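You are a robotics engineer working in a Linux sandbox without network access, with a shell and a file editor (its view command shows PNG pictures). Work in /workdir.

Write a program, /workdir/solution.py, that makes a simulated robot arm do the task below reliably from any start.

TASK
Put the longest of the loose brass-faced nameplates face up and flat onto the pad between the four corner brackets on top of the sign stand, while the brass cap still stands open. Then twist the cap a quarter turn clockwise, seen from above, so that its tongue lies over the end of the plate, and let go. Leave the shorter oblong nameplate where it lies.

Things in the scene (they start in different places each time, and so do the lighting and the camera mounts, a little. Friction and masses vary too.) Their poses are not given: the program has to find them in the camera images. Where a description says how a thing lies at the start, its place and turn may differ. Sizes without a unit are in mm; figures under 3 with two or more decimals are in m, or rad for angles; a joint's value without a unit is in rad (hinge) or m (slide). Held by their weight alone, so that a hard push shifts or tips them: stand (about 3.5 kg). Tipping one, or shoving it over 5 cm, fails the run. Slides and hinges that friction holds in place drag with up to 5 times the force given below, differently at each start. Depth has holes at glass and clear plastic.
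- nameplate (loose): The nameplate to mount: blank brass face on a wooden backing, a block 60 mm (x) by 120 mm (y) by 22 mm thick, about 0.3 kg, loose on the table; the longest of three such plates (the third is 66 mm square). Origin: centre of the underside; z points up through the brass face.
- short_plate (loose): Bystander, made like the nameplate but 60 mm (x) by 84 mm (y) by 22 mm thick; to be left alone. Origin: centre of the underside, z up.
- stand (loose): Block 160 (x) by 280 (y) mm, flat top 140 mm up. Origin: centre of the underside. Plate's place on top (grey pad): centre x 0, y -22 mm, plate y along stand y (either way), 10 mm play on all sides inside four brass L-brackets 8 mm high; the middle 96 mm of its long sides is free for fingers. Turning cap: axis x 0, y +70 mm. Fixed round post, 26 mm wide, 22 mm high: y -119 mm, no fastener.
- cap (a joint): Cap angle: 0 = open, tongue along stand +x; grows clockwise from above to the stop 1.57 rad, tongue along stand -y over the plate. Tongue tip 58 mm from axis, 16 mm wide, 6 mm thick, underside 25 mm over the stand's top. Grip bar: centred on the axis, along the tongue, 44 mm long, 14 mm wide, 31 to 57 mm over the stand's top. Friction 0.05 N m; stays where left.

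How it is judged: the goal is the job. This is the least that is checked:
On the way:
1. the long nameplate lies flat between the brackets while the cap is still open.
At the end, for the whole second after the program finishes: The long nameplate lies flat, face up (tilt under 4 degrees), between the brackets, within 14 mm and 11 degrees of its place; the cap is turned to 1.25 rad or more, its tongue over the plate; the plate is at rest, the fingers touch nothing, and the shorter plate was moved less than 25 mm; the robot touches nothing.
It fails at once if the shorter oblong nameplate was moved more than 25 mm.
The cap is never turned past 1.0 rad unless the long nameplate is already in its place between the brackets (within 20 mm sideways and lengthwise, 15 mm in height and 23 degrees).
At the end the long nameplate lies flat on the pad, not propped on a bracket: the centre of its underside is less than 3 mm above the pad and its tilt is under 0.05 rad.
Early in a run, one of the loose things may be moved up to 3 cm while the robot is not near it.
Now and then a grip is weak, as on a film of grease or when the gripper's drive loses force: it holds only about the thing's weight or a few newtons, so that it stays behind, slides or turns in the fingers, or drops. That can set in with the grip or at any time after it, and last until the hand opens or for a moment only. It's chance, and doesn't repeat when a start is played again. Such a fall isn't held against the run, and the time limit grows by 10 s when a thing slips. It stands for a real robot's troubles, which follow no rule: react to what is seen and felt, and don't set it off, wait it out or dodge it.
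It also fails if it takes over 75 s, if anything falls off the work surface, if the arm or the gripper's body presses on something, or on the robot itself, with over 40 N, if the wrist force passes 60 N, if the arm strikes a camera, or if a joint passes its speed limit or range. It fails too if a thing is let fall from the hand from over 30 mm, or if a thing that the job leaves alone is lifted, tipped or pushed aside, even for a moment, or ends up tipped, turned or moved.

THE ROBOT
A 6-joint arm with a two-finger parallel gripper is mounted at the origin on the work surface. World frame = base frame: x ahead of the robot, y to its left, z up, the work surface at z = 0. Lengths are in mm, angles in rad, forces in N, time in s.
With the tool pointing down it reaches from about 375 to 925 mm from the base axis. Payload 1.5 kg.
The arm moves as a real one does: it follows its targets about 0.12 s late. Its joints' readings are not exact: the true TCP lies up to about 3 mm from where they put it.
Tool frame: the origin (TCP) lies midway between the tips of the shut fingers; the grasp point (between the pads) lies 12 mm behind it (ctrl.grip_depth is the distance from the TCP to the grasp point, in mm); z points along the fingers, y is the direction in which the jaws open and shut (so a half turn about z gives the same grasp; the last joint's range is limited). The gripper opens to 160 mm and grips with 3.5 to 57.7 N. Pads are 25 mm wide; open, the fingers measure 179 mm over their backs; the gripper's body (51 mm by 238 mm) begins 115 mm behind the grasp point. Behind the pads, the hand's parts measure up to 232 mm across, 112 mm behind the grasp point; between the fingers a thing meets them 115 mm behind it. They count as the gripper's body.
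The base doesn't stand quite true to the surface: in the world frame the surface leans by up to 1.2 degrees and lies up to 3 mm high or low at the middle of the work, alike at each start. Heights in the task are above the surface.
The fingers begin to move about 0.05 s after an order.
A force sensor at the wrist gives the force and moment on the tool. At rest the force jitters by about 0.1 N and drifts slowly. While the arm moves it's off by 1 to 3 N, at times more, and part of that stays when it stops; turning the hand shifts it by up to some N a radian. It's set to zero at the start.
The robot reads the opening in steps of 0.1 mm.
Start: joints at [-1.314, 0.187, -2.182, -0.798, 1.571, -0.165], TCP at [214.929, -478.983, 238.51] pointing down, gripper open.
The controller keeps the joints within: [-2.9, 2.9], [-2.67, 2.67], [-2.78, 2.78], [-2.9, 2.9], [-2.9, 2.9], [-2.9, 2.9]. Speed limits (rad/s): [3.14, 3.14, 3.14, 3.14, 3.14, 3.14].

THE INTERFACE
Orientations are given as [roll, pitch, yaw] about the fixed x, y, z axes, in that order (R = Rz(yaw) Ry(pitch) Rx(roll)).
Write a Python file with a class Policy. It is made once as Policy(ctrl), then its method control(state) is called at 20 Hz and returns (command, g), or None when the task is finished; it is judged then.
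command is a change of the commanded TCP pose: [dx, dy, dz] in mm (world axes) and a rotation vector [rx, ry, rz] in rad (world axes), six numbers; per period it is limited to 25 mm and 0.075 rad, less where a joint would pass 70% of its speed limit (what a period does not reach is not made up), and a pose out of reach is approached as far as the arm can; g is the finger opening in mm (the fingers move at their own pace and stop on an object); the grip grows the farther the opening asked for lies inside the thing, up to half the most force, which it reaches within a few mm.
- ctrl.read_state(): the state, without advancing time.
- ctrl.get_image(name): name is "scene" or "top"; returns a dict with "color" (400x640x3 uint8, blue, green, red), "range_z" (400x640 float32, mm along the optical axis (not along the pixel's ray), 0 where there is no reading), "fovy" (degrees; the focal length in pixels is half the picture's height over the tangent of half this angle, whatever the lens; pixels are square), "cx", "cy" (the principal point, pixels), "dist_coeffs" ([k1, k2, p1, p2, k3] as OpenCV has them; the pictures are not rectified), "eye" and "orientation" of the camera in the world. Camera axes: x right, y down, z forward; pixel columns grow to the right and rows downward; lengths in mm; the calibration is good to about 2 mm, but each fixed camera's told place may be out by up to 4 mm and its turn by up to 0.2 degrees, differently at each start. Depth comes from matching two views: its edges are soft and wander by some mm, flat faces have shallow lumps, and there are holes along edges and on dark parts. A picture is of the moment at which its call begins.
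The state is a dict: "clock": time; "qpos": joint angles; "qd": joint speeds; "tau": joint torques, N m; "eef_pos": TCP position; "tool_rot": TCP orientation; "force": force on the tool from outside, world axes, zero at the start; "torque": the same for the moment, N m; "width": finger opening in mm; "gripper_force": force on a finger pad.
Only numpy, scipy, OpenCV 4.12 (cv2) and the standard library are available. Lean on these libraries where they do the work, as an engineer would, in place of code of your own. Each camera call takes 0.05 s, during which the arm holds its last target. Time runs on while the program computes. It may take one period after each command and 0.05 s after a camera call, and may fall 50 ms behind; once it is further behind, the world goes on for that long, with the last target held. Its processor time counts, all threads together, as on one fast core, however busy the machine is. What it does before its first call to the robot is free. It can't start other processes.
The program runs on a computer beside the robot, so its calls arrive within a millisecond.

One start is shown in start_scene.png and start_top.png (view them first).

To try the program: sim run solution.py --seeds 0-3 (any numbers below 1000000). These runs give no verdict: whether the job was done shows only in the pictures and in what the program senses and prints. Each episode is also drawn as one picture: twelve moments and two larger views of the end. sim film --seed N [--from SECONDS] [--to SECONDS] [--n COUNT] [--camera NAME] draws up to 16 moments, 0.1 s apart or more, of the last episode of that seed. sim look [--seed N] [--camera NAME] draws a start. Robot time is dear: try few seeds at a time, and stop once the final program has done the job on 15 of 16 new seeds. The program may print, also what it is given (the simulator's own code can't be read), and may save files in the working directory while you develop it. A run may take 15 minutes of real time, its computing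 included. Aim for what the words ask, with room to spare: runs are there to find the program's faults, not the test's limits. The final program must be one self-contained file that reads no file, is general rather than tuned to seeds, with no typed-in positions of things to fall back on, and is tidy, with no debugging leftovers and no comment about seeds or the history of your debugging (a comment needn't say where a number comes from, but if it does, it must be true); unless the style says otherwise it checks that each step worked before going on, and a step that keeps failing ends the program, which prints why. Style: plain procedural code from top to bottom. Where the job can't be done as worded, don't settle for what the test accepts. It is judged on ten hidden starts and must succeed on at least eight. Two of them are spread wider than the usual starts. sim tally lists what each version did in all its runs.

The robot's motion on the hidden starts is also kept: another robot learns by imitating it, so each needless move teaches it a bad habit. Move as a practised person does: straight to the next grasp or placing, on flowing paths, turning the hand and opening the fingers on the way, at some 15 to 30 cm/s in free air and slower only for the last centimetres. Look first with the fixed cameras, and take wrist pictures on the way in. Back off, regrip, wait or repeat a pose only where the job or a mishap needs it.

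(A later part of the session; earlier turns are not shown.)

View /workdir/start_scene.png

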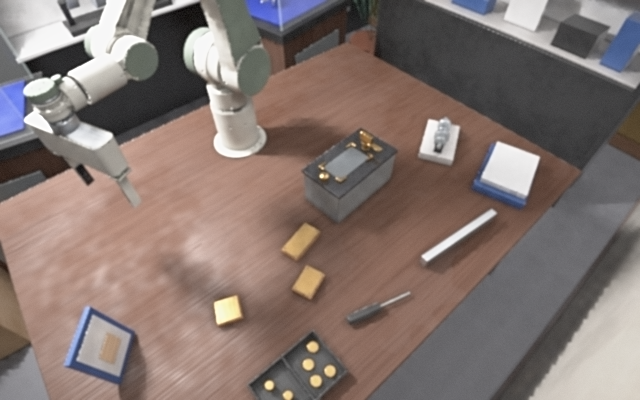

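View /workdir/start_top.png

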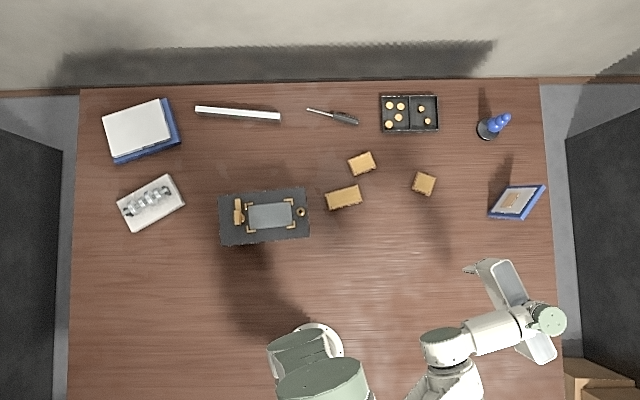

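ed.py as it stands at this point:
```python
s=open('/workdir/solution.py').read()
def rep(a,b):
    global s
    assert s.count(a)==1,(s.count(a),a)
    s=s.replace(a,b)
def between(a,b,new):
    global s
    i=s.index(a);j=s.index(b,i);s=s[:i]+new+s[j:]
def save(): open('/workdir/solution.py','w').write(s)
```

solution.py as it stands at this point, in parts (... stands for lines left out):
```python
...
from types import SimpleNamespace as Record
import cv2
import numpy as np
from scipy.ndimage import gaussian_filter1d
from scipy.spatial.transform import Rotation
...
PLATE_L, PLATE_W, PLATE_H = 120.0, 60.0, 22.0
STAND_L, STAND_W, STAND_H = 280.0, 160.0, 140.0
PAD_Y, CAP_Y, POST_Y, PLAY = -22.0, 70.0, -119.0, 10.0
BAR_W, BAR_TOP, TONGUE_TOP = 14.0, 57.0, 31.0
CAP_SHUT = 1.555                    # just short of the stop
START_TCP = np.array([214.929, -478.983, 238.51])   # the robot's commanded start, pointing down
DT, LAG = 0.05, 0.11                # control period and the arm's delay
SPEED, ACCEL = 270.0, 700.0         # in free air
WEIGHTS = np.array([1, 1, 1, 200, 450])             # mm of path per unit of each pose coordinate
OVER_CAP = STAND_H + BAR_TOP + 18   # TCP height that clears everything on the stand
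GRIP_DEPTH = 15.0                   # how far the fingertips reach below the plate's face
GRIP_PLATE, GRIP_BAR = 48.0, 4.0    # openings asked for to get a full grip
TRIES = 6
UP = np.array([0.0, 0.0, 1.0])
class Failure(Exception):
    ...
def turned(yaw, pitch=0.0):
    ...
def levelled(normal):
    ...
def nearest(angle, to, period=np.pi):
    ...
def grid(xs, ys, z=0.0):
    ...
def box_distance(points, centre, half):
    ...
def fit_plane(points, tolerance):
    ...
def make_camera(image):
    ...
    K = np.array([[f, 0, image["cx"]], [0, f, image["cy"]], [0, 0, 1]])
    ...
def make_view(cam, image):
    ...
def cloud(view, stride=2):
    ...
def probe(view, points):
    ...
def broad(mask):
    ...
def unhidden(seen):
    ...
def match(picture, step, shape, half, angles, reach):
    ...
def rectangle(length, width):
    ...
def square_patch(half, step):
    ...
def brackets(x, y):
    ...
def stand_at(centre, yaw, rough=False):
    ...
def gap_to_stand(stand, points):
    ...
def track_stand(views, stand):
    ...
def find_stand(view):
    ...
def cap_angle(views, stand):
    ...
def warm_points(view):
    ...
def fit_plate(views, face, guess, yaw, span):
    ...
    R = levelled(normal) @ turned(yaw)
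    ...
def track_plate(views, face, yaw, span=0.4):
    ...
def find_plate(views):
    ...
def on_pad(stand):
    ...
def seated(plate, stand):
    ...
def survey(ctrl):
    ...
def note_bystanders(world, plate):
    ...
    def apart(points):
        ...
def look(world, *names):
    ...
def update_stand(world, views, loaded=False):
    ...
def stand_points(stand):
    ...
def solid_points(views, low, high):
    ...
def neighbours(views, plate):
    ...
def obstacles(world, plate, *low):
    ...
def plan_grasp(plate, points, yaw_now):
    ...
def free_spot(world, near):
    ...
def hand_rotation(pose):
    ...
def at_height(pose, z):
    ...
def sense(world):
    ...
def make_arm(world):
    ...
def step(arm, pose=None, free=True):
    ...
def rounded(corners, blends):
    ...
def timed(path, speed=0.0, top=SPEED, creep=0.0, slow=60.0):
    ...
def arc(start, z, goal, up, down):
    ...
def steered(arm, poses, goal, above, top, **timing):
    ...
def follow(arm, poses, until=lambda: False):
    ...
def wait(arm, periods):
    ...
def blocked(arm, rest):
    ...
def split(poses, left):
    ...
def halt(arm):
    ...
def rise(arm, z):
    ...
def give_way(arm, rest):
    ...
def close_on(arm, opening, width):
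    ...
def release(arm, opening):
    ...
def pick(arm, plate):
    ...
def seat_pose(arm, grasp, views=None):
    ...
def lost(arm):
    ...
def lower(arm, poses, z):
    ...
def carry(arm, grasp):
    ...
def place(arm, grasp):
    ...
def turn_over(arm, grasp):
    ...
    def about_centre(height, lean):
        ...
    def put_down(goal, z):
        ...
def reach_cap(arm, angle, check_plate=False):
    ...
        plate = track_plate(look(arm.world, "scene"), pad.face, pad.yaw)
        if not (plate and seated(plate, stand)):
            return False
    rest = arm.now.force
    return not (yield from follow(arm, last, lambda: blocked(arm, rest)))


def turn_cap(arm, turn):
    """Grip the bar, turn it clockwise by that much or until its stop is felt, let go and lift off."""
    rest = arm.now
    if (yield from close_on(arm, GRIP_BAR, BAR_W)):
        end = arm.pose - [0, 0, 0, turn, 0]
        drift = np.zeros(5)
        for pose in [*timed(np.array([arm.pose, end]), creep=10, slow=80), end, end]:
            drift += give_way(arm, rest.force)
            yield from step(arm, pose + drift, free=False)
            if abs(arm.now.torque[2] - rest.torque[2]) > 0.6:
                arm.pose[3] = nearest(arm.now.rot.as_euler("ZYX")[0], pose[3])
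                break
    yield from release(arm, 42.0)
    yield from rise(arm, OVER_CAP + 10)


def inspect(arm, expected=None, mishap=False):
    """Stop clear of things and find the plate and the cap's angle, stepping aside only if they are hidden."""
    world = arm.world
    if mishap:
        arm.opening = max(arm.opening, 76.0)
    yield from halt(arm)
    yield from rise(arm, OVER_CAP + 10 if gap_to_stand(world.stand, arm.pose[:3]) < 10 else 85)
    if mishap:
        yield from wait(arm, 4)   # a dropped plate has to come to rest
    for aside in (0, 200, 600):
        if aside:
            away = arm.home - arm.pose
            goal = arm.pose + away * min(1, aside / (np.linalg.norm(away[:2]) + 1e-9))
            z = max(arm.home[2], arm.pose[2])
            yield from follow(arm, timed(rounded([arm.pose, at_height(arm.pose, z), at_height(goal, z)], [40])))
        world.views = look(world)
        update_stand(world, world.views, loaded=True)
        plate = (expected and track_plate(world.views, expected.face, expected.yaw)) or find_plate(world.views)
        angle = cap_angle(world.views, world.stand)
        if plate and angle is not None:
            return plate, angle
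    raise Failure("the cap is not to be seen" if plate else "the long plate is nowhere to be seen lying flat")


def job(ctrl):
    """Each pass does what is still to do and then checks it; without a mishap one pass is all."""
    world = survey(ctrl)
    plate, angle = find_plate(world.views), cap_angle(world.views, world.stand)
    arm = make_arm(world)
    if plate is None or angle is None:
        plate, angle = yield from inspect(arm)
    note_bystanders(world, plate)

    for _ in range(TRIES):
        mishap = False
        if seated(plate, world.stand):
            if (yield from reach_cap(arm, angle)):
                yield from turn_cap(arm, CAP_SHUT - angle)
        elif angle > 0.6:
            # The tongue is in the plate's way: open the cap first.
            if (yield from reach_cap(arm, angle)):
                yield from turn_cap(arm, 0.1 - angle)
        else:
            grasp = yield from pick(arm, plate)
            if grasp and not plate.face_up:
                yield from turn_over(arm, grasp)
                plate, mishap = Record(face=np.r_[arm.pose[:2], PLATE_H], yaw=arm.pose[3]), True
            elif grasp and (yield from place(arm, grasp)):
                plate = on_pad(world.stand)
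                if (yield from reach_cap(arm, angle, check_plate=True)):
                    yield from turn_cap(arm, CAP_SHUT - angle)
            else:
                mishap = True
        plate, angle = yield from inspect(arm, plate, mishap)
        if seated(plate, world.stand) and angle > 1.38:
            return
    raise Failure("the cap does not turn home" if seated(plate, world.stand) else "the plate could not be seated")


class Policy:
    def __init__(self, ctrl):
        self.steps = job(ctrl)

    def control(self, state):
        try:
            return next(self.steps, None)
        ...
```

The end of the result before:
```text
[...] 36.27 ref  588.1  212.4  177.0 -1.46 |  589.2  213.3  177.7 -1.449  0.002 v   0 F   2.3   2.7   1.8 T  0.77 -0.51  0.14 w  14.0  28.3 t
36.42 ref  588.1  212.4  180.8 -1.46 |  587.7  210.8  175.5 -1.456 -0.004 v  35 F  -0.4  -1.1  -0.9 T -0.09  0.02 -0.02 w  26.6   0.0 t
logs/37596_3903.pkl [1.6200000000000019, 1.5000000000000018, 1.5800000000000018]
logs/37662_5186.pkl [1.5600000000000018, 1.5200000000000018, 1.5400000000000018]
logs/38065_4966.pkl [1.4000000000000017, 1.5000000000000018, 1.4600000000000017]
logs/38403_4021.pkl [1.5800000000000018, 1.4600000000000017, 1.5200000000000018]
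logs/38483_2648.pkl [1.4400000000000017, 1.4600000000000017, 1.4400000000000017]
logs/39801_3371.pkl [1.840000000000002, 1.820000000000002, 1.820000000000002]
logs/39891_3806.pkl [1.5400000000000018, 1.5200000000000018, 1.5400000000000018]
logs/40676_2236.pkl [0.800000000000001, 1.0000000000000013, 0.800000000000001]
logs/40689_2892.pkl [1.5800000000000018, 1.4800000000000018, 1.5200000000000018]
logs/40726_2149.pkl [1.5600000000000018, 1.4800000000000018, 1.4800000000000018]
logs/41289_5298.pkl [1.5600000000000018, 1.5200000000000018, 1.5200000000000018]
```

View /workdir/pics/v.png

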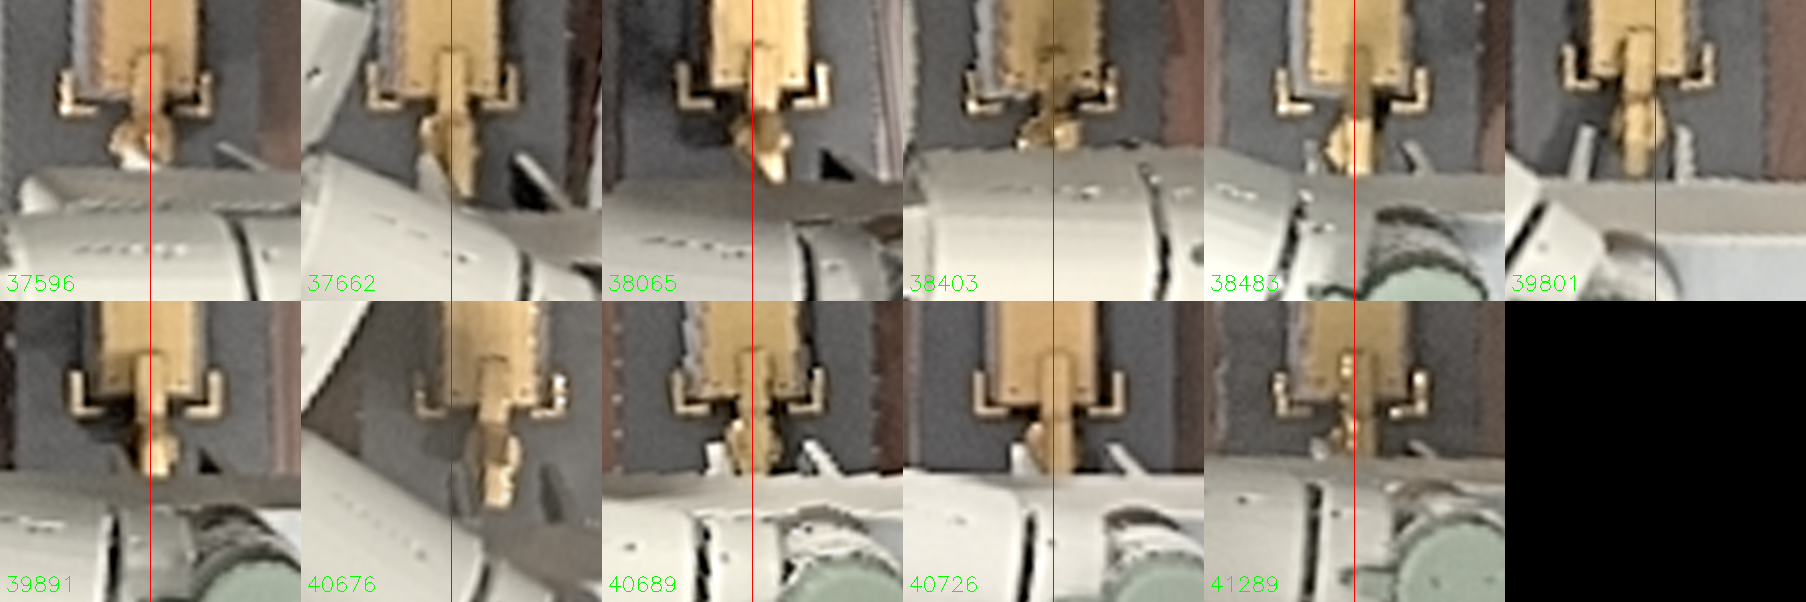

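```bash
cd /workdir; python3 - <<'E'
from ed import *
between("def turn_cap","def inspect",'''def turn_cap(arm, turn):
    """Grip the bar, turn it clockwise by that much or until its stop is felt, let go and lift off.

    True if the fingers felt the bar come all the way with them.
    """
    rest, end = arm.now, arm.pose - [0, 0, 0, turn, 0]
    if (yield from close_on(arm, GRIP_BAR, BAR_W)):
        end[:2] = arm.pose[:2]
        drift = np.zeros(5)
        for pose in [*timed(np.array([arm.pose, end]), creep=10, slow=80), end, end]:
            drift += give_way(arm, rest.force)
            yield from step(arm, pose + drift, free=False)
            if abs(arm.now.torque[2] - rest.torque[2]) > 0.6:
                arm.pose[3] = nearest(arm.now.rot.as_euler("ZYX")[0], pose[3])
                break
    felt = abs(arm.now.width - BAR_W) < 1.5 and abs(arm.pose[3] - end[3]) < 0.1
    yield from release(arm, 42.0)
    yield from rise(arm, OVER_CAP + 10)
    return felt


''')
rep('''        plate = (expected and track_plate(world.views, expected.face, expected.yaw)) or find_plate(world.views)
''','''        tracked = (track_plate(world.views, at.face, at.yaw) for at in (on_pad(world.stand), expected) if at)
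        plate = next(filter(None, tracked), None) or find_plate(world.views)
''')
between("    for _ in range(TRIES):","class Policy",'''    for _ in range(TRIES):
        mishap = felt_shut = False
        if seated(plate, world.stand):
            felt_shut = (yield from reach_cap(arm, angle)) and (yield from turn_cap(arm, CAP_SHUT - angle))
        elif angle > 0.6:
            # The tongue is in the plate's way: open the cap first.
            if (yield from reach_cap(arm, angle)):
                yield from turn_cap(arm, 0.1 - angle)
        else:
            grasp = yield from pick(arm, plate)
            if grasp and not plate.face_up:
                yield from turn_over(arm, grasp)
                plate = Record(face=np.r_[arm.pose[:2], PLATE_H], yaw=arm.pose[3])
            elif grasp and (yield from place(arm, grasp)):
                felt_shut = ((yield from reach_cap(arm, angle, check_plate=True))
                             and (yield from turn_cap(arm, CAP_SHUT - angle)))
            else:
                mishap = True

        plate, angle = yield from inspect(arm, plate, mishap)
        if seated(plate, world.stand) and angle > (1.3 if felt_shut else 1.45):
            x, y, _ = (plate.face - world.stand.pad) @ world.stand.R
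            print(f"Done: plate seen {x:.1f}, {y:.1f} mm from the pad's centre, cap seen at {angle:.2f} rad")
            return
    raise Failure("the cap does not turn home" if seated(plate, world.stand) else "the plate could not be seated")


''')
rep("tick >= 3","tick >= 2")
save()
E
cat solution.py; python3 -m pyflakes solution.py
```

```text
"""Mount the long nameplate on the sign stand and twist the cap over it.

Everything is worked out in the table frame (z = 0 on the surface, mm and rad).
A hand pose is [x, y, z, yaw, pitch]: the jaws open across the yaw direction and
pitch leans the hand about the jaw axis. Steps that take time are generators
that yield one command per period; job() at the end holds the whole sequence.
"""
from types import SimpleNamespace as Record

import cv2
import numpy as np
from scipy.ndimage import gaussian_filter1d
from scipy.spatial.transform import Rotation

cv2.setNumThreads(1)

PLATE_L, PLATE_W, PLATE_H = 120.0, 60.0, 22.0
STAND_L, STAND_W, STAND_H = 280.0, 160.0, 140.0
PAD_Y, CAP_Y, POST_Y, PLAY = -22.0, 70.0, -119.0, 10.0
BAR_W, BAR_TOP, TONGUE_TOP = 14.0, 57.0, 31.0
CAP_SHUT = 1.555                    # just short of the stop

START_TCP = np.array([214.929, -478.983, 238.51])   # the robot's commanded start, pointing down
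DT, LAG = 0.05, 0.11                # control period and the arm's delay
SPEED, ACCEL = 270.0, 700.0         # in free air
WEIGHTS = np.array([1, 1, 1, 200, 450])             # mm of path per unit of each pose coordinate
OVER_CAP = STAND_H + BAR_TOP + 18   # TCP height that clears everything on the stand
GRIP_DEPTH = 15.0                   # how far the fingertips reach below the plate's face
GRIP_PLATE, GRIP_BAR = 48.0, 4.0    # openings asked for to get a full grip
TRIES = 6
UP = np.array([0.0, 0.0, 1.0])


class Failure(Exception):
    """A step could not be done; the message says why."""


# ---------------------------------------------------------------- geometry

def turned(yaw, pitch=0.0):
    return Rotation.from_euler("ZY", [yaw, pitch]).as_matrix()


def levelled(normal):
    """The smallest rotation that takes z to the normal."""
    return Rotation.align_vectors([normal], [UP])[0].as_matrix()


def nearest(angle, to, period=np.pi):
    return angle + period * np.round((to - angle) / period)


def grid(xs, ys, z=0.0):
    x, y = np.meshgrid(xs, ys)
    return np.dstack([x, y, np.full(x.shape, z)])


def box_distance(points, centre, half):
    return np.linalg.norm(np.maximum(np.abs(points - centre) - half, 0), axis=-1)


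def fit_plane(points, tolerance):
    """Centre and upward normal of the plane that most of the points lie on."""
    trios = points[np.random.default_rng(0).integers(len(points), size=(60, 3))]
    normals = np.cross(trios[:, 1] - trios[:, 0], trios[:, 2] - trios[:, 0])
    sizes = np.linalg.norm(normals, axis=1)
    normals /= sizes[:, None] + 1e-9
    near = np.abs(points @ normals.T - (normals * trios[:, 0]).sum(1)) < tolerance
    keep = near[:, np.argmax(near.sum(0) * (sizes > 1))]
    for _ in range(3):
        centre = points[keep].mean(0)
        normal = np.linalg.svd(points[keep] - centre, full_matrices=False)[2][2]
        keep = np.abs((points - centre) @ normal) < tolerance
    return centre, normal * np.sign(normal[2])


# ---------------------------------------------------------------- cameras

def make_camera(image):
    h, w = image["range_z"].shape
    f = h / 2 / np.tan(np.radians(image["fovy"]) / 2)
    K = np.array([[f, 0, image["cx"]], [0, f, image["cy"]], [0, 0, 1]])
    maps = cv2.initUndistortRectifyMap(K, np.asarray(image["dist_coeffs"]), None, K, (w, h), cv2.CV_32FC1)
    return Record(K=K, maps=maps, rays=grid(np.arange(w), np.arange(h), 1.0) @ np.linalg.inv(K).T,
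                  eye=np.array(image["eye"], float), bystanders=np.zeros((h, w), np.float32),
                  R=Rotation.from_euler("xyz", image["orientation"]).as_matrix())


def make_view(cam, image):
    """A rectified picture with a mask of what may be brass or wood, less the things known to stay put."""
    colour = cv2.remap(image["color"], *cam.maps, cv2.INTER_LINEAR)
    depth = cv2.medianBlur(cv2.remap(image["range_z"], *cam.maps, cv2.INTER_NEAREST), 3)
    b, g, r = (c.astype(np.float32) for c in cv2.split(colour))
    warm = (g - b > 0.13 * (g + 20)) | (r - b > 0.24 * (r + 20)) | (g > 235)
    warm &= np.abs(depth - cam.bystanders) > 9
    return Record(cam=cam, depth=depth, warm=warm, layers=cv2.merge([g, r - b, g - b, warm.astype(np.float32)]))


def cloud(view, stride=2):
    """World points of every stride-th pixel; holes are put far under the table."""
    depth = view.depth[::stride, ::stride, None]
    rays = view.cam.rays[::stride, ::stride] * np.where(depth > 0, depth, 1e4)
    return cv2.transform(rays, np.c_[view.cam.R, view.cam.eye])


def probe(view, points):
    """Sample a view at a 2-D array of points.

    gap is how far beyond each point the camera sees (negative: something hides it; nan: a hole).
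    """
    pixel = (points - view.cam.eye) @ (view.cam.R @ view.cam.K.T)
    uv = (pixel[..., :2] / pixel[..., 2:]).astype(np.float32)
    light, red, yellow, warm = cv2.split(cv2.remap(view.layers, uv, None, cv2.INTER_LINEAR))
    depth = cv2.remap(view.depth, uv, None, cv2.INTER_NEAREST)
    return Record(gap=np.where(depth > 0, depth - pixel[..., 2], np.nan),
                  light=light, red=red, yellow=yellow, warm=warm > 0.5)


def broad(mask):
    """The mask without its thin parts, such as the fringes at soft depth edges."""
    return cv2.morphologyEx(mask.astype(np.uint8), cv2.MORPH_OPEN, np.ones((3, 3))) > 0


def unhidden(seen):
    """Where there is a reading and nothing stands in front or right beside."""
    return np.isfinite(seen.gap) & (cv2.dilate((seen.gap < -12).astype(np.uint8), np.ones((3, 3))) == 0)


def match(picture, step, shape, half, angles, reach):
    """Best turn and shift of a shape in a centred metric picture.

    shape(x, y) gives the template's weights, out to half = (x, y) from its centre.
    """
    nx, ny, pad = int(half[0] / step), int(half[1] / step), int(reach / step)
    mesh = grid(np.arange(-nx, nx + 1) * step, np.arange(-ny, ny + 1) * step)
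    template = shape(mesh[..., 0], mesh[..., 1]).astype(np.float32)
    middle = (np.array(picture.shape[::-1]) - 1) / 2
    found = []
    for angle in angles:
        A = turned(angle)[:2, :2]
        window = cv2.warpAffine(picture.astype(np.float32), np.c_[A, middle - A @ [nx + pad, ny + pad]],
                                (2 * (nx + pad) + 1, 2 * (ny + pad) + 1),
                                flags=cv2.INTER_LINEAR | cv2.WARP_INVERSE_MAP)
        scores = cv2.matchTemplate(window, template, cv2.TM_CCORR)
        peak = np.argwhere(scores >= scores.max() - 0.004 * abs(scores.max())).mean(0)[::-1]
        found.append([scores.max(), angle, *(A @ (peak - pad) * step)])
    found = np.array(found)
    top = found[np.argmax(found[:, 0])]
    best = found[(found[:, 0] >= top[0] - 0.004 * abs(top[0])) & (np.abs(found[:, 1] - top[1]) < 0.15)].mean(0)
    return best[1], np.array([best[2], best[3], 0.0])


def rectangle(length, width):
    """Template of a rectangle: 1 inside, 0 outside, with a soft edge."""
    return lambda x, y: np.clip(0.5 + np.minimum(length / 2 - np.abs(x), width / 2 - np.abs(y)) / 6, 0, 1)


def square_patch(half, step):
    ticks = np.arange(-int(half / step), int(half / step) + 1) * step
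    return grid(ticks, ticks)


# ---------------------------------------------------------------- finding the stand and its cap

def brackets(x, y):
    """Template of the four L-brackets: +1 on the brass, slightly negative beside it."""
    x, y = np.abs(x), np.abs(y)
    cx, cy = PLATE_W / 2 + PLAY + 2.5, PLATE_L / 2 + PLAY + 2.5
    away = np.minimum(np.hypot(x - cx, y - np.clip(y, 50, cy)), np.hypot(x - np.clip(x, 27, cx), y - cy))
    on, beside = np.exp(-(away / 4) ** 2), np.exp(-(away / 8) ** 2)
    return on - beside * on.sum() / beside.sum()


def stand_at(centre, yaw, rough=False):
    centre, R = np.array([centre[0], centre[1], STAND_H]), turned(yaw)
    return Record(top=centre, yaw=yaw, R=R, pad=centre + R[:, 1] * PAD_Y, cap=centre + R[:, 1] * CAP_Y, rough=rough)


def gap_to_stand(stand, points):
    """Level distance of each point from the stand."""
    return box_distance(((points - stand.top) @ stand.R)[..., :2], 0, [STAND_W / 2, STAND_L / 2])


def track_stand(views, stand):
    """Refit the stand near a guess: roughly by its top's outline, then by the brackets. None if too hidden."""
    patch = square_patch(204, 3.0) @ stand.R.T + stand.top
    seen = [probe(view, patch) for view in views]
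    evidence = sum(np.where(unhidden(s), np.clip((12 - s.gap) / 6, -1, 1), 0) for s in seen)
    if (evidence > 0).sum() * 3.0 ** 2 < 0.3 * STAND_W * STAND_L:
        return None
    turn, shift = match(evidence, 3.0, rectangle(STAND_W, STAND_L), (84, 144), np.arange(-0.28, 0.29, 0.035), 42)
    stand = stand_at(stand.top + stand.R @ shift, stand.yaw + turn, rough=True)

    local = square_patch(100, 1.25)
    seen = [probe(view, local @ stand.R.T + stand.pad + 5 * UP) for view in views]
    masks = [unhidden(s) & (s.gap < 25) for s in seen]
    on_bracket = brackets(local[..., 0], local[..., 1]) > 0.2
    if np.any(masks, 0)[on_bracket].mean() < 0.4:
        return stand
    evidence = sum(m * (s.red - np.median(s.red[m])) for s, m in zip(seen, masks) if m.any())
    turn, shift = match(evidence, 1.25, brackets, (56, 86), np.arange(-0.04, 0.041, 0.01), 6.5)
    yaw = stand.yaw + turn
    return stand_at(stand.pad + stand.R @ shift - turned(yaw)[:, 1] * PAD_Y, yaw)


def find_stand(view):
    """The stand is the flat top of the right height and size; the cap tells its ends apart."""
    points = cloud(view)
    level = broad(np.abs(points[..., 2] - STAND_H) < 9)
    count, labels, stats, _ = cv2.connectedComponentsWithStats(level.astype(np.uint8))
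    boxes = [cv2.minAreaRect(points[labels == i][:, :2].astype(np.float32))
             for i in range(1, count) if stats[i, cv2.CC_STAT_AREA] > 200]
    errors = [np.abs(np.sort(box[1]) - [STAND_W, STAND_L]).sum() for box in boxes]
    if not boxes or min(errors) > 70:
        return None
    centre, size, angle = boxes[np.argmin(errors)]
    stand = stand_at(centre, np.radians(angle) + (np.pi / 2 if size[0] > size[1] else 0))
    local = (points - stand.top) @ stand.R
    tall = local[box_distance(local, [0, 0, 45], [30, 100, 20]) == 0]
    if len(tall) == 0:
        return None
    return track_stand([view], stand_at(centre, nearest(stand.yaw + np.pi * (np.median(tall[:, 1]) < 0), 0, 2 * np.pi)))


def cap_angle(views, stand):
    """The angle at which the tongue stands out most in height and colour, or None if it is hidden."""
    angles = np.arange(-0.4, 2.0, 0.02)
    strip = grid(np.arange(32, 55, 3.0), [-14, -11, -5, -2, 2, 5, 11, 14], TONGUE_TOP - 1.5).reshape(-1, 3)
    on = np.abs(strip[:, 1]) < 8
    points = np.array([strip @ turned(stand.yaw - angle).T for angle in angles]) + stand.cap
    raised, score = np.zeros((2, len(angles)))
    for seen in (probe(view, points) for view in views):
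        level = (np.abs(seen.gap) < 6) & seen.warm
        shine = (seen.light + 2 * seen.red) / 150 + 0.5 * level
        raised = np.maximum(raised, level[:, on].mean(1))
        score += (shine[:, on].mean(1) - shine[:, ~on].mean(1)) * ((seen.gap > -12).mean(1) > 0.7)
    best = np.argmax(score * (raised > 0.3))
    return float(angles[best]) if raised[best] > 0.3 and score[best] > 0.1 else None


# ---------------------------------------------------------------- finding the plate

def warm_points(view):
    """A view's points and the mask of those on broad brass or wooden faces."""
    points = cloud(view)
    return points, broad(view.warm[::2, ::2] & (points[..., 2] > 13) & (points[..., 2] < 300))


def fit_plate(views, face, guess, yaw, span):
    """Fit the long plate's outline on the plane of the face points, within span of the yaw."""
    if len(face) < 15:
        return None
    centre, normal = fit_plane(face, 3.5)
    if normal[2] < 0.6:
        return None
    centre = guess + UP * ((centre - guess) @ normal / normal[2])
    R = levelled(normal) @ turned(yaw)
    for step, reach, angles in ((3.0, 42, np.arange(-span, span + 0.01, 0.1)), (1.25, 5, np.arange(-0.08, 0.081, 0.02))):
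        local = square_patch(76 + reach, step)
        seen = [probe(view, local @ R.T + centre) for view in views]
        inside = box_distance(local, 0, [PLATE_L / 2 - 5, PLATE_W / 2 - 5, 0]) == 0
        evidence, hues = np.zeros(inside.shape), []
        for s in seen:
            clear = unhidden(s)
            on = clear & (s.gap < 9) & s.warm
            if (on & inside).sum() > 20:
                on &= s.light > 0.62 * np.median(s.light[on & inside])
            evidence += clear * (2.0 * on - 1)
            hues.append((s.yellow - 0.47 * s.red)[on & inside])   # brass above zero, wood below
        turn, shift = match(evidence, step, rectangle(PLATE_L - 2, PLATE_W - 2), (63, 33), angles, reach)
        centre, R = centre + R @ shift, R @ turned(turn)
    rim = np.abs(box_distance(local, 0, [PLATE_L / 2, PLATE_W / 2, 0]) - 11) < 5
    support, against = (evidence[inside] > 0).mean(), (evidence[inside] < 0).mean()
    if support < 0.4 or against > 0.15 or (evidence[rim] > 0).mean() > 0.3:
        return None
    return Record(face=centre, R=R, yaw=np.arctan2(R[1, 0], R[0, 0]), pitch=-np.arcsin(R[2, 0]),
                  support=support, face_up=np.concatenate(hues).mean() > -2.5)


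def track_plate(views, face, yaw, span=0.4):
    """Refit the plate near where it is thought to be; parts of it may be hidden."""
    points = np.vstack([p[m] for p, m in map(warm_points, views)])
    near = box_distance((points - face) @ turned(yaw), 0, [PLATE_L / 2 + 5, PLATE_W / 2 + 5, 18]) == 0
    return fit_plate(views, points[near], face, yaw, span)


def find_plate(views):
    """Try every large brass or wooden face; only the long plate fills the outline."""
    plates = []
    for view in views:
        points, mask = warm_points(view)
        count, labels = cv2.connectedComponents(mask.astype(np.uint8))
        for face in (points[labels == i] for i in range(1, count)):
            centre = np.median(face, 0)
            _, size, angle = cv2.minAreaRect(face[:, :2].astype(np.float32))
            if 85 < max(size) < 260 and 30 < min(size) and 300 < np.hypot(*centre[:2]) < 950:
                plates.append(fit_plate(views, face, centre, np.radians(angle), 1.6))
        plates = [plate for plate in plates if plate and plate.support > 0.84]
        if plates:
            return max(plates, key=lambda plate: plate.support)
    return None


def on_pad(stand):
    """Where the plate belongs."""
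    return Record(face=stand.pad + PLATE_H * UP, yaw=stand.yaw + np.pi / 2)


def seated(plate, stand):
    """Whether the plate lies face up inside the brackets, at the right height."""
    corners = grid([-PLATE_L / 2, PLATE_L / 2], [-PLATE_W / 2, PLATE_W / 2]) @ plate.R.T + plate.face
    local = (corners - stand.pad) @ stand.R
    return bool(plate.face_up and np.all(np.abs(local[..., :2]) < [PLATE_W / 2 + PLAY + 4, PLATE_L / 2 + PLAY + 4])
                and local[..., 2].mean() < PLATE_H + 1.6)


def survey(ctrl):
    """First look: set up the table frame and bring both cameras into agreement on it."""
< truncated lines 319-528 >
...] / DT)) + 1)[1:]
    return np.array([np.interp(ticks, times, track) for track in path.T]).T


def arc(start, z, goal, up, down):
    """Up to height z, across and down to the goal, with the two bends rounded over up and down mm."""
    if start[2] > z - 5:
        return rounded([start, at_height(goal, z), goal], [down])
    return rounded([start, at_height(start, z), at_height(goal, z), goal], [up, down])


def steered(arm, poses, goal, above, top, **timing):
    """The rest of a path, bent to end at a new goal; the change is complete that far above the goal."""
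    path = np.vstack([arm.pose, poses])
    along = np.r_[0, np.cumsum(np.linalg.norm(np.diff(path, axis=0) * WEIGHTS, axis=1))]
    s = np.linspace(0, along[-1], 100)
    path = np.array([np.interp(s, along, track) for track in path.T]).T
    share = np.clip(s / max(s[-1] - above, s[-1] / 3), 0, 1)[:, None]
    path += (goal - path[-1]) * share ** 2 * (3 - 2 * share)
    return timed(path, min(top, np.linalg.norm(arm.velocity * WEIGHTS)), top, **timing)


def follow(arm, poses, until=lambda: False):
    """Go through the poses; stop early and return True once until() holds."""
    for pose in poses:
        yield from step(arm, pose)
        if until():
            return True
    return False


def wait(arm, periods):
    yield from follow(arm, [arm.pose] * periods)


def blocked(arm, rest):
    """Whether the hand has run into something since the force was rest."""
    push = arm.now.force - rest
    return push[2] > 9 or np.linalg.norm(push) > 16


def split(poses, left):
    """Split a path where that many mm are left."""
    to_go = np.cumsum(np.linalg.norm(np.diff(poses, axis=0) * WEIGHTS, axis=1)[::-1])
    return np.split(poses, [(to_go > left).sum() + 1])


def halt(arm):
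    """Brake to a stop; a descent is cut off where the hand is."""
    velocity = arm.velocity.copy()
    if velocity[2] < 0:
        arm.pose, velocity[2] = at_height(arm.pose, arm.now.tcp[2]), 0
    count = int(np.linalg.norm(velocity * WEIGHTS) / (1.5 * ACCEL) / DT) + 1
    for share in np.linspace(1, 0, count + 1)[1:]:
        yield from step(arm, arm.pose + velocity * share * DT, free=False)


def rise(arm, z):
    if arm.pose[2] < z - 2:
        yield from follow(arm, timed(np.array([arm.pose, at_height(arm.pose, z)])))


def give_way(arm, rest):
    """A small level move along any sideways force beyond the sensor's own error."""
    push = (arm.now.force - rest)[:2]
    size = np.linalg.norm(push) + 1e-9
    return np.r_[push / size * min(0.05 * max(size - 3, 0), 0.8), 0, 0, 0]


def close_on(arm, opening, width):
    """Shut the fingers, giving way sideways; True if they hold something of that width."""
    rest = arm.now.force
    arm.opening = opening
    for tick in range(40):
        before = arm.now.width
        yield from step(arm, arm.pose + give_way(arm, rest), free=False)
        if tick >= 2 and abs(arm.now.width - before) < 0.25:
            break
    return abs(arm.now.width - width) < 4


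def release(arm, opening):
    """Open the fingers and wait until they are off the thing."""
    clear = min(arm.now.width + 3, opening - 2)
    arm.opening = opening
    for _ in range(30):
        yield from step(arm, free=False)
        if arm.now.width > clear:
            return
    raise Failure("the fingers do not open")


# ---------------------------------------------------------------- the steps of the job

def pick(arm, plate):
    """Reach for the plate, look again on the way down and grip it. Returns the grasp, or None."""
    world, on_stand = arm.world, plate.face[2] > STAND_H
    low = neighbours(world.views, plate)
    grasp = plan_grasp(plate, obstacles(world, plate, low), arm.pose[3])
    arm.opening = grasp.opening
    across = np.linalg.norm((grasp.pose - arm.pose)[:2])
    z = grasp.pose[2] + np.clip(across, 45, 140)
    if across > 30 and gap_to_stand(world.stand, np.linspace(arm.pose[:3], grasp.pose[:3], 20)).min() < 30:
        z = max(z, OVER_CAP)
    poses = timed(arc(arm.pose, z, grasp.pose, 30, 0.6 * (z - grasp.pose[2])), creep=8)
    if np.linalg.norm((grasp.pose - arm.pose)[:3]) > 120:
        first, poses = split(poses, 100)
        yield from follow(arm, first)
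        views = look(world, "scene")
        seen = track_plate(views, plate.face, plate.yaw)
        if seen is None:
            return None
        update_stand(world, views, on_stand)
        if np.linalg.norm(seen.face - plate.face) > 5 or abs(np.sin(seen.yaw - plate.yaw)) > 0.08:
            plate = seen
        grasp = plan_grasp(plate, obstacles(world, plate, low, neighbours(views, plate)), arm.pose[3])
        arm.opening = grasp.opening
        poses = steered(arm, poses, grasp.pose, 35, 180, creep=8)
    if grasp.room < 1:
        raise Failure("there is no room for the hand beside the plate")

    rest = arm.now.force
    if (yield from follow(arm, poses, lambda: blocked(arm, rest))):
        yield from halt(arm)
        if arm.now.tcp[2] > grasp.pose[2] + 6:
            return None
    arm.opening = GRIP_PLATE
    yield from step(arm)
    update_stand(world, look(world), on_stand)
    if not (yield from close_on(arm, GRIP_PLATE, PLATE_W)):
        return None
    grasp.face = grasp.face + UP * (grasp.pose[2] - arm.now.tcp[2])
    return grasp


def seat_pose(arm, grasp, views=None):
    """The hand pose that lays the plate on the pad; views just taken tell how it really sits in the hand."""
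    face, tilt, pad = grasp.face, 0.0, on_pad(arm.world.stand)
    if views:
        yaw, pitch, _ = arm.now.rot.as_euler("ZYX")
        held = track_plate(views, arm.now.tcp + turned(yaw) @ face, yaw, 0.0)
        if held:
            face, tilt = (held.face - arm.now.tcp) @ turned(yaw), held.pitch - (pitch - grasp.lean)
            tilt = tilt if abs(tilt) > 0.1 else 0.0
    yaw = nearest(pad.yaw, arm.pose[3])
    return np.r_[pad.face - turned(yaw, -tilt) @ face, yaw, grasp.lean - tilt]


def lost(arm):
    return arm.now.width < PLATE_W - 4 or arm.now.grip < 0.5


def lower(arm, poses, z):
    """Follow the poses down until the held plate is felt to land, near TCP height z. False if it was lost."""
    forces = []
    for pose in poses:
        yield from step(arm, pose, free=pose[2] > z + 10)
        if lost(arm):
            return False
        forces.append(arm.now.force[2])
        if forces[-1] - np.median(forces[-12:]) > (3.5 if arm.now.tcp[2] < z + 7 else 7):
            break
    yield from halt(arm)
    return True


def carry(arm, grasp):
    """Bring the plate most of the way to the pad. Returns the rest of the path, or None if it was lost."""
    stand = arm.world.stand
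    for height in (45, 95):
        rest, goal = arm.now.force, seat_pose(arm, grasp)
        passes_cap = (arm.pose[:3] - stand.pad) @ stand.R[:, 1] > 15
        z = max(goal[2] + height + 30 * passes_cap, arm.pose[2] + 25)
        outline = grid(np.linspace(-60, 60, 5), [-40, 40]).reshape(-1, 3) @ turned(arm.pose[3]).T + arm.pose[:3]
        bend = np.clip(1.5 * (gap_to_stand(stand, outline).min() - 12), 20, 150)
        first, last = split(timed(arc(arm.pose, z, goal, bend, 30)), z - goal[2] + 35)
        if not (yield from follow(arm, first, lambda: lost(arm) or blocked(arm, rest))):
            return last
        if lost(arm):
            return None
        here = np.r_[arm.now.tcp, arm.pose[3:]]
        yield from follow(arm, timed(np.array([here, here - np.r_[0.1 * arm.velocity[:2], 0, 0, 0]])))
        yield from wait(arm, 3)
    raise Failure("the plate keeps catching on something on the way to the stand")


def place(arm, grasp):
    """Carry the plate over, see how it sits in the hand and set it down. False if it was lost."""
    poses = yield from carry(arm, grasp)
    if poses is None:
        return False
    views = look(arm.world, "scene")
    for tries_left in (2, 1, 0):
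        update_stand(arm.world, views)
        goal = seat_pose(arm, grasp, views)
        poses = steered(arm, poses, at_height(goal, goal[2] - 6), 22, 140, creep=11, slow=20)
        if not (yield from lower(arm, poses, goal[2])):
            return False
        if arm.now.tcp[2] < goal[2] + 4 or not tries_left:
            break
        # It came down on a bracket: lift it, take a still look with both cameras and aim again.
        yield from rise(arm, arm.pose[2] + 25)
        yield from wait(arm, 3)
        views, poses = look(arm.world), [goal]
    yield from release(arm, 76.0)
    return True


def turn_over(arm, grasp):
    """Turn a held face-down plate face up: lay it on a free spot, stand it on end and lay it over."""
    x, y, yaw = free_spot(arm.world, arm.pose[:3])
    yaw = nearest(yaw, arm.pose[3])

    def about_centre(height, lean):
        return np.r_[np.array([x, y, height]) + turned(yaw, lean) @ (4 * UP), yaw, lean]

    def put_down(goal, z):
        first, last = split(timed(arc(arm.pose, z, at_height(goal, goal[2] - 6), 15, 12), creep=11, slow=20), 22)
        held = not (yield from follow(arm, first, lambda: lost(arm))) and (yield from lower(arm, last, goal[2]))
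        if held:
            yield from release(arm, 84.0)
        return held

    flat = np.r_[np.array([x, y, PLATE_H]) - turned(yaw) @ grasp.face, yaw, grasp.lean]
    near_stand = gap_to_stand(arm.world.stand, np.linspace(arm.pose[:3], flat[:3], 20)).min() < 50
    if not (yield from put_down(flat, OVER_CAP + 10 if near_stand else 85)):
        return
    for before, after in ((PLATE_H / 2, PLATE_L / 2), (PLATE_L / 2, PLATE_H / 2)):
        yield from follow(arm, timed(np.array([arm.pose, about_centre(before, -np.pi / 4)])))
        yield from wait(arm, 2)
        if not ((yield from close_on(arm, GRIP_PLATE, PLATE_W))
                and (yield from put_down(about_centre(after, np.pi / 4), 90))):
            break
    arm.opening = 84.0
    yield from follow(arm, timed(rounded([arm.pose, at_height(arm.pose, arm.pose[2] + 40), about_centre(140, 0)], [30])))


def reach_cap(arm, angle, check_plate=False):
    """Move the fingers round the cap's grip bar. False if blocked, or if the plate is not seen in its place."""
    stand, pad = arm.world.stand, on_pad(arm.world.stand)
    goal = np.r_[stand.cap + UP * (TONGUE_TOP + 6), nearest(stand.yaw - angle, stand.yaw - np.pi / 4), 0]
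    first, last = split(timed(arc(arm.pose, OVER_CAP, goal, 35, 22), creep=6), 55)
    for pose in first:
        yield from step(arm, pose)
        if arm.now.tcp[2] > STAND_H + PLATE_H + 8:
            arm.opening = 42.0
    if check_plate:
        plate = track_plate(look(arm.world, "scene"), pad.face, pad.yaw)
        if not (plate and seated(plate, stand)):
            return False
    rest = arm.now.force
    return not (yield from follow(arm, last, lambda: blocked(arm, rest)))


def turn_cap(arm, turn):
    """Grip the bar, turn it clockwise by that much or until its stop is felt, let go and lift off.

    True if the fingers felt the bar come all the way with them.
    """
    rest, end = arm.now, arm.pose - [0, 0, 0, turn, 0]
    if (yield from close_on(arm, GRIP_BAR, BAR_W)):
        end[:2] = arm.pose[:2]
        drift = np.zeros(5)
        for pose in [*timed(np.array([arm.pose, end]), creep=10, slow=80), end, end]:
            drift += give_way(arm, rest.force)
            yield from step(arm, pose + drift, free=False)
            if abs(arm.now.torque[2] - rest.torque[2]) > 0.6:
                arm.pose[3] = nearest(arm.now.rot.as_euler("ZYX")[0], pose[3])
                break
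    felt = abs(arm.now.width - BAR_W) < 1.5 and abs(arm.pose[3] - end[3]) < 0.1
    yield from release(arm, 42.0)
    yield from rise(arm, OVER_CAP + 10)
    return felt


def inspect(arm, expected=None, mishap=False):
    """Stop clear of things and find the plate and the cap's angle, stepping aside only if they are hidden."""
    world = arm.world
    if mishap:
        arm.opening = max(arm.opening, 76.0)
    yield from halt(arm)
    yield from rise(arm, OVER_CAP + 10 if gap_to_stand(world.stand, arm.pose[:3]) < 10 else 85)
    if mishap:
        yield from wait(arm, 4)   # a dropped plate has to come to rest
    for aside in (0, 200, 600):
        if aside:
            away = arm.home - arm.pose
            goal = arm.pose + away * min(1, aside / (np.linalg.norm(away[:2]) + 1e-9))
            z = max(arm.home[2], arm.pose[2])
            yield from follow(arm, timed(rounded([arm.pose, at_height(arm.pose, z), at_height(goal, z)], [40])))
        world.views = look(world)
        update_stand(world, world.views, loaded=True)
        tracked = (track_plate(world.views, at.face, at.yaw) for at in (on_pad(world.stand), expected) if at)
        plate = next(filter(None, tracked), None) or find_plate(world.views)
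        angle = cap_angle(world.views, world.stand)
        if plate and angle is not None:
            return plate, angle
    raise Failure("the cap is not to be seen" if plate else "the long plate is nowhere to be seen lying flat")


def job(ctrl):
    """Each pass does what is still to do and then checks it; without a mishap one pass is all."""
    world = survey(ctrl)
    plate, angle = find_plate(world.views), cap_angle(world.views, world.stand)
    arm = make_arm(world)
    if plate is None or angle is None:
        plate, angle = yield from inspect(arm)
    note_bystanders(world, plate)

    for _ in range(TRIES):
        mishap = felt_shut = False
        if seated(plate, world.stand):
            felt_shut = (yield from reach_cap(arm, angle)) and (yield from turn_cap(arm, CAP_SHUT - angle))
        elif angle > 0.6:
            # The tongue is in the plate's way: open the cap first.
            if (yield from reach_cap(arm, angle)):
                yield from turn_cap(arm, 0.1 - angle)
        else:
            grasp = yield from pick(arm, plate)
            if grasp and not plate.face_up:
                yield from turn_over(arm, grasp)
                plate = Record(face=np.r_[arm.pose[:2], PLATE_H], yaw=arm.pose[3])
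            elif grasp and (yield from place(arm, grasp)):
                felt_shut = ((yield from reach_cap(arm, angle, check_plate=True))
                             and (yield from turn_cap(arm, CAP_SHUT - angle)))
            else:
                mishap = True

        plate, angle = yield from inspect(arm, plate, mishap)
        if seated(plate, world.stand) and angle > (1.3 if felt_shut else 1.45):
            x, y, _ = (plate.face - world.stand.pad) @ world.stand.R
            print(f"Done: plate seen {x:.1f}, {y:.1f} mm from the pad's centre, cap seen at {angle:.2f} rad")
            return
    raise Failure("the cap does not turn home" if seated(plate, world.stand) else "the plate could not be seated")


class Policy:
    def __init__(self, ctrl):
        self.steps = job(ctrl)

    def control(self, state):
        try:
            return next(self.steps, None)
        except Failure as why:
            print("Stopped:", why)
            return None
```

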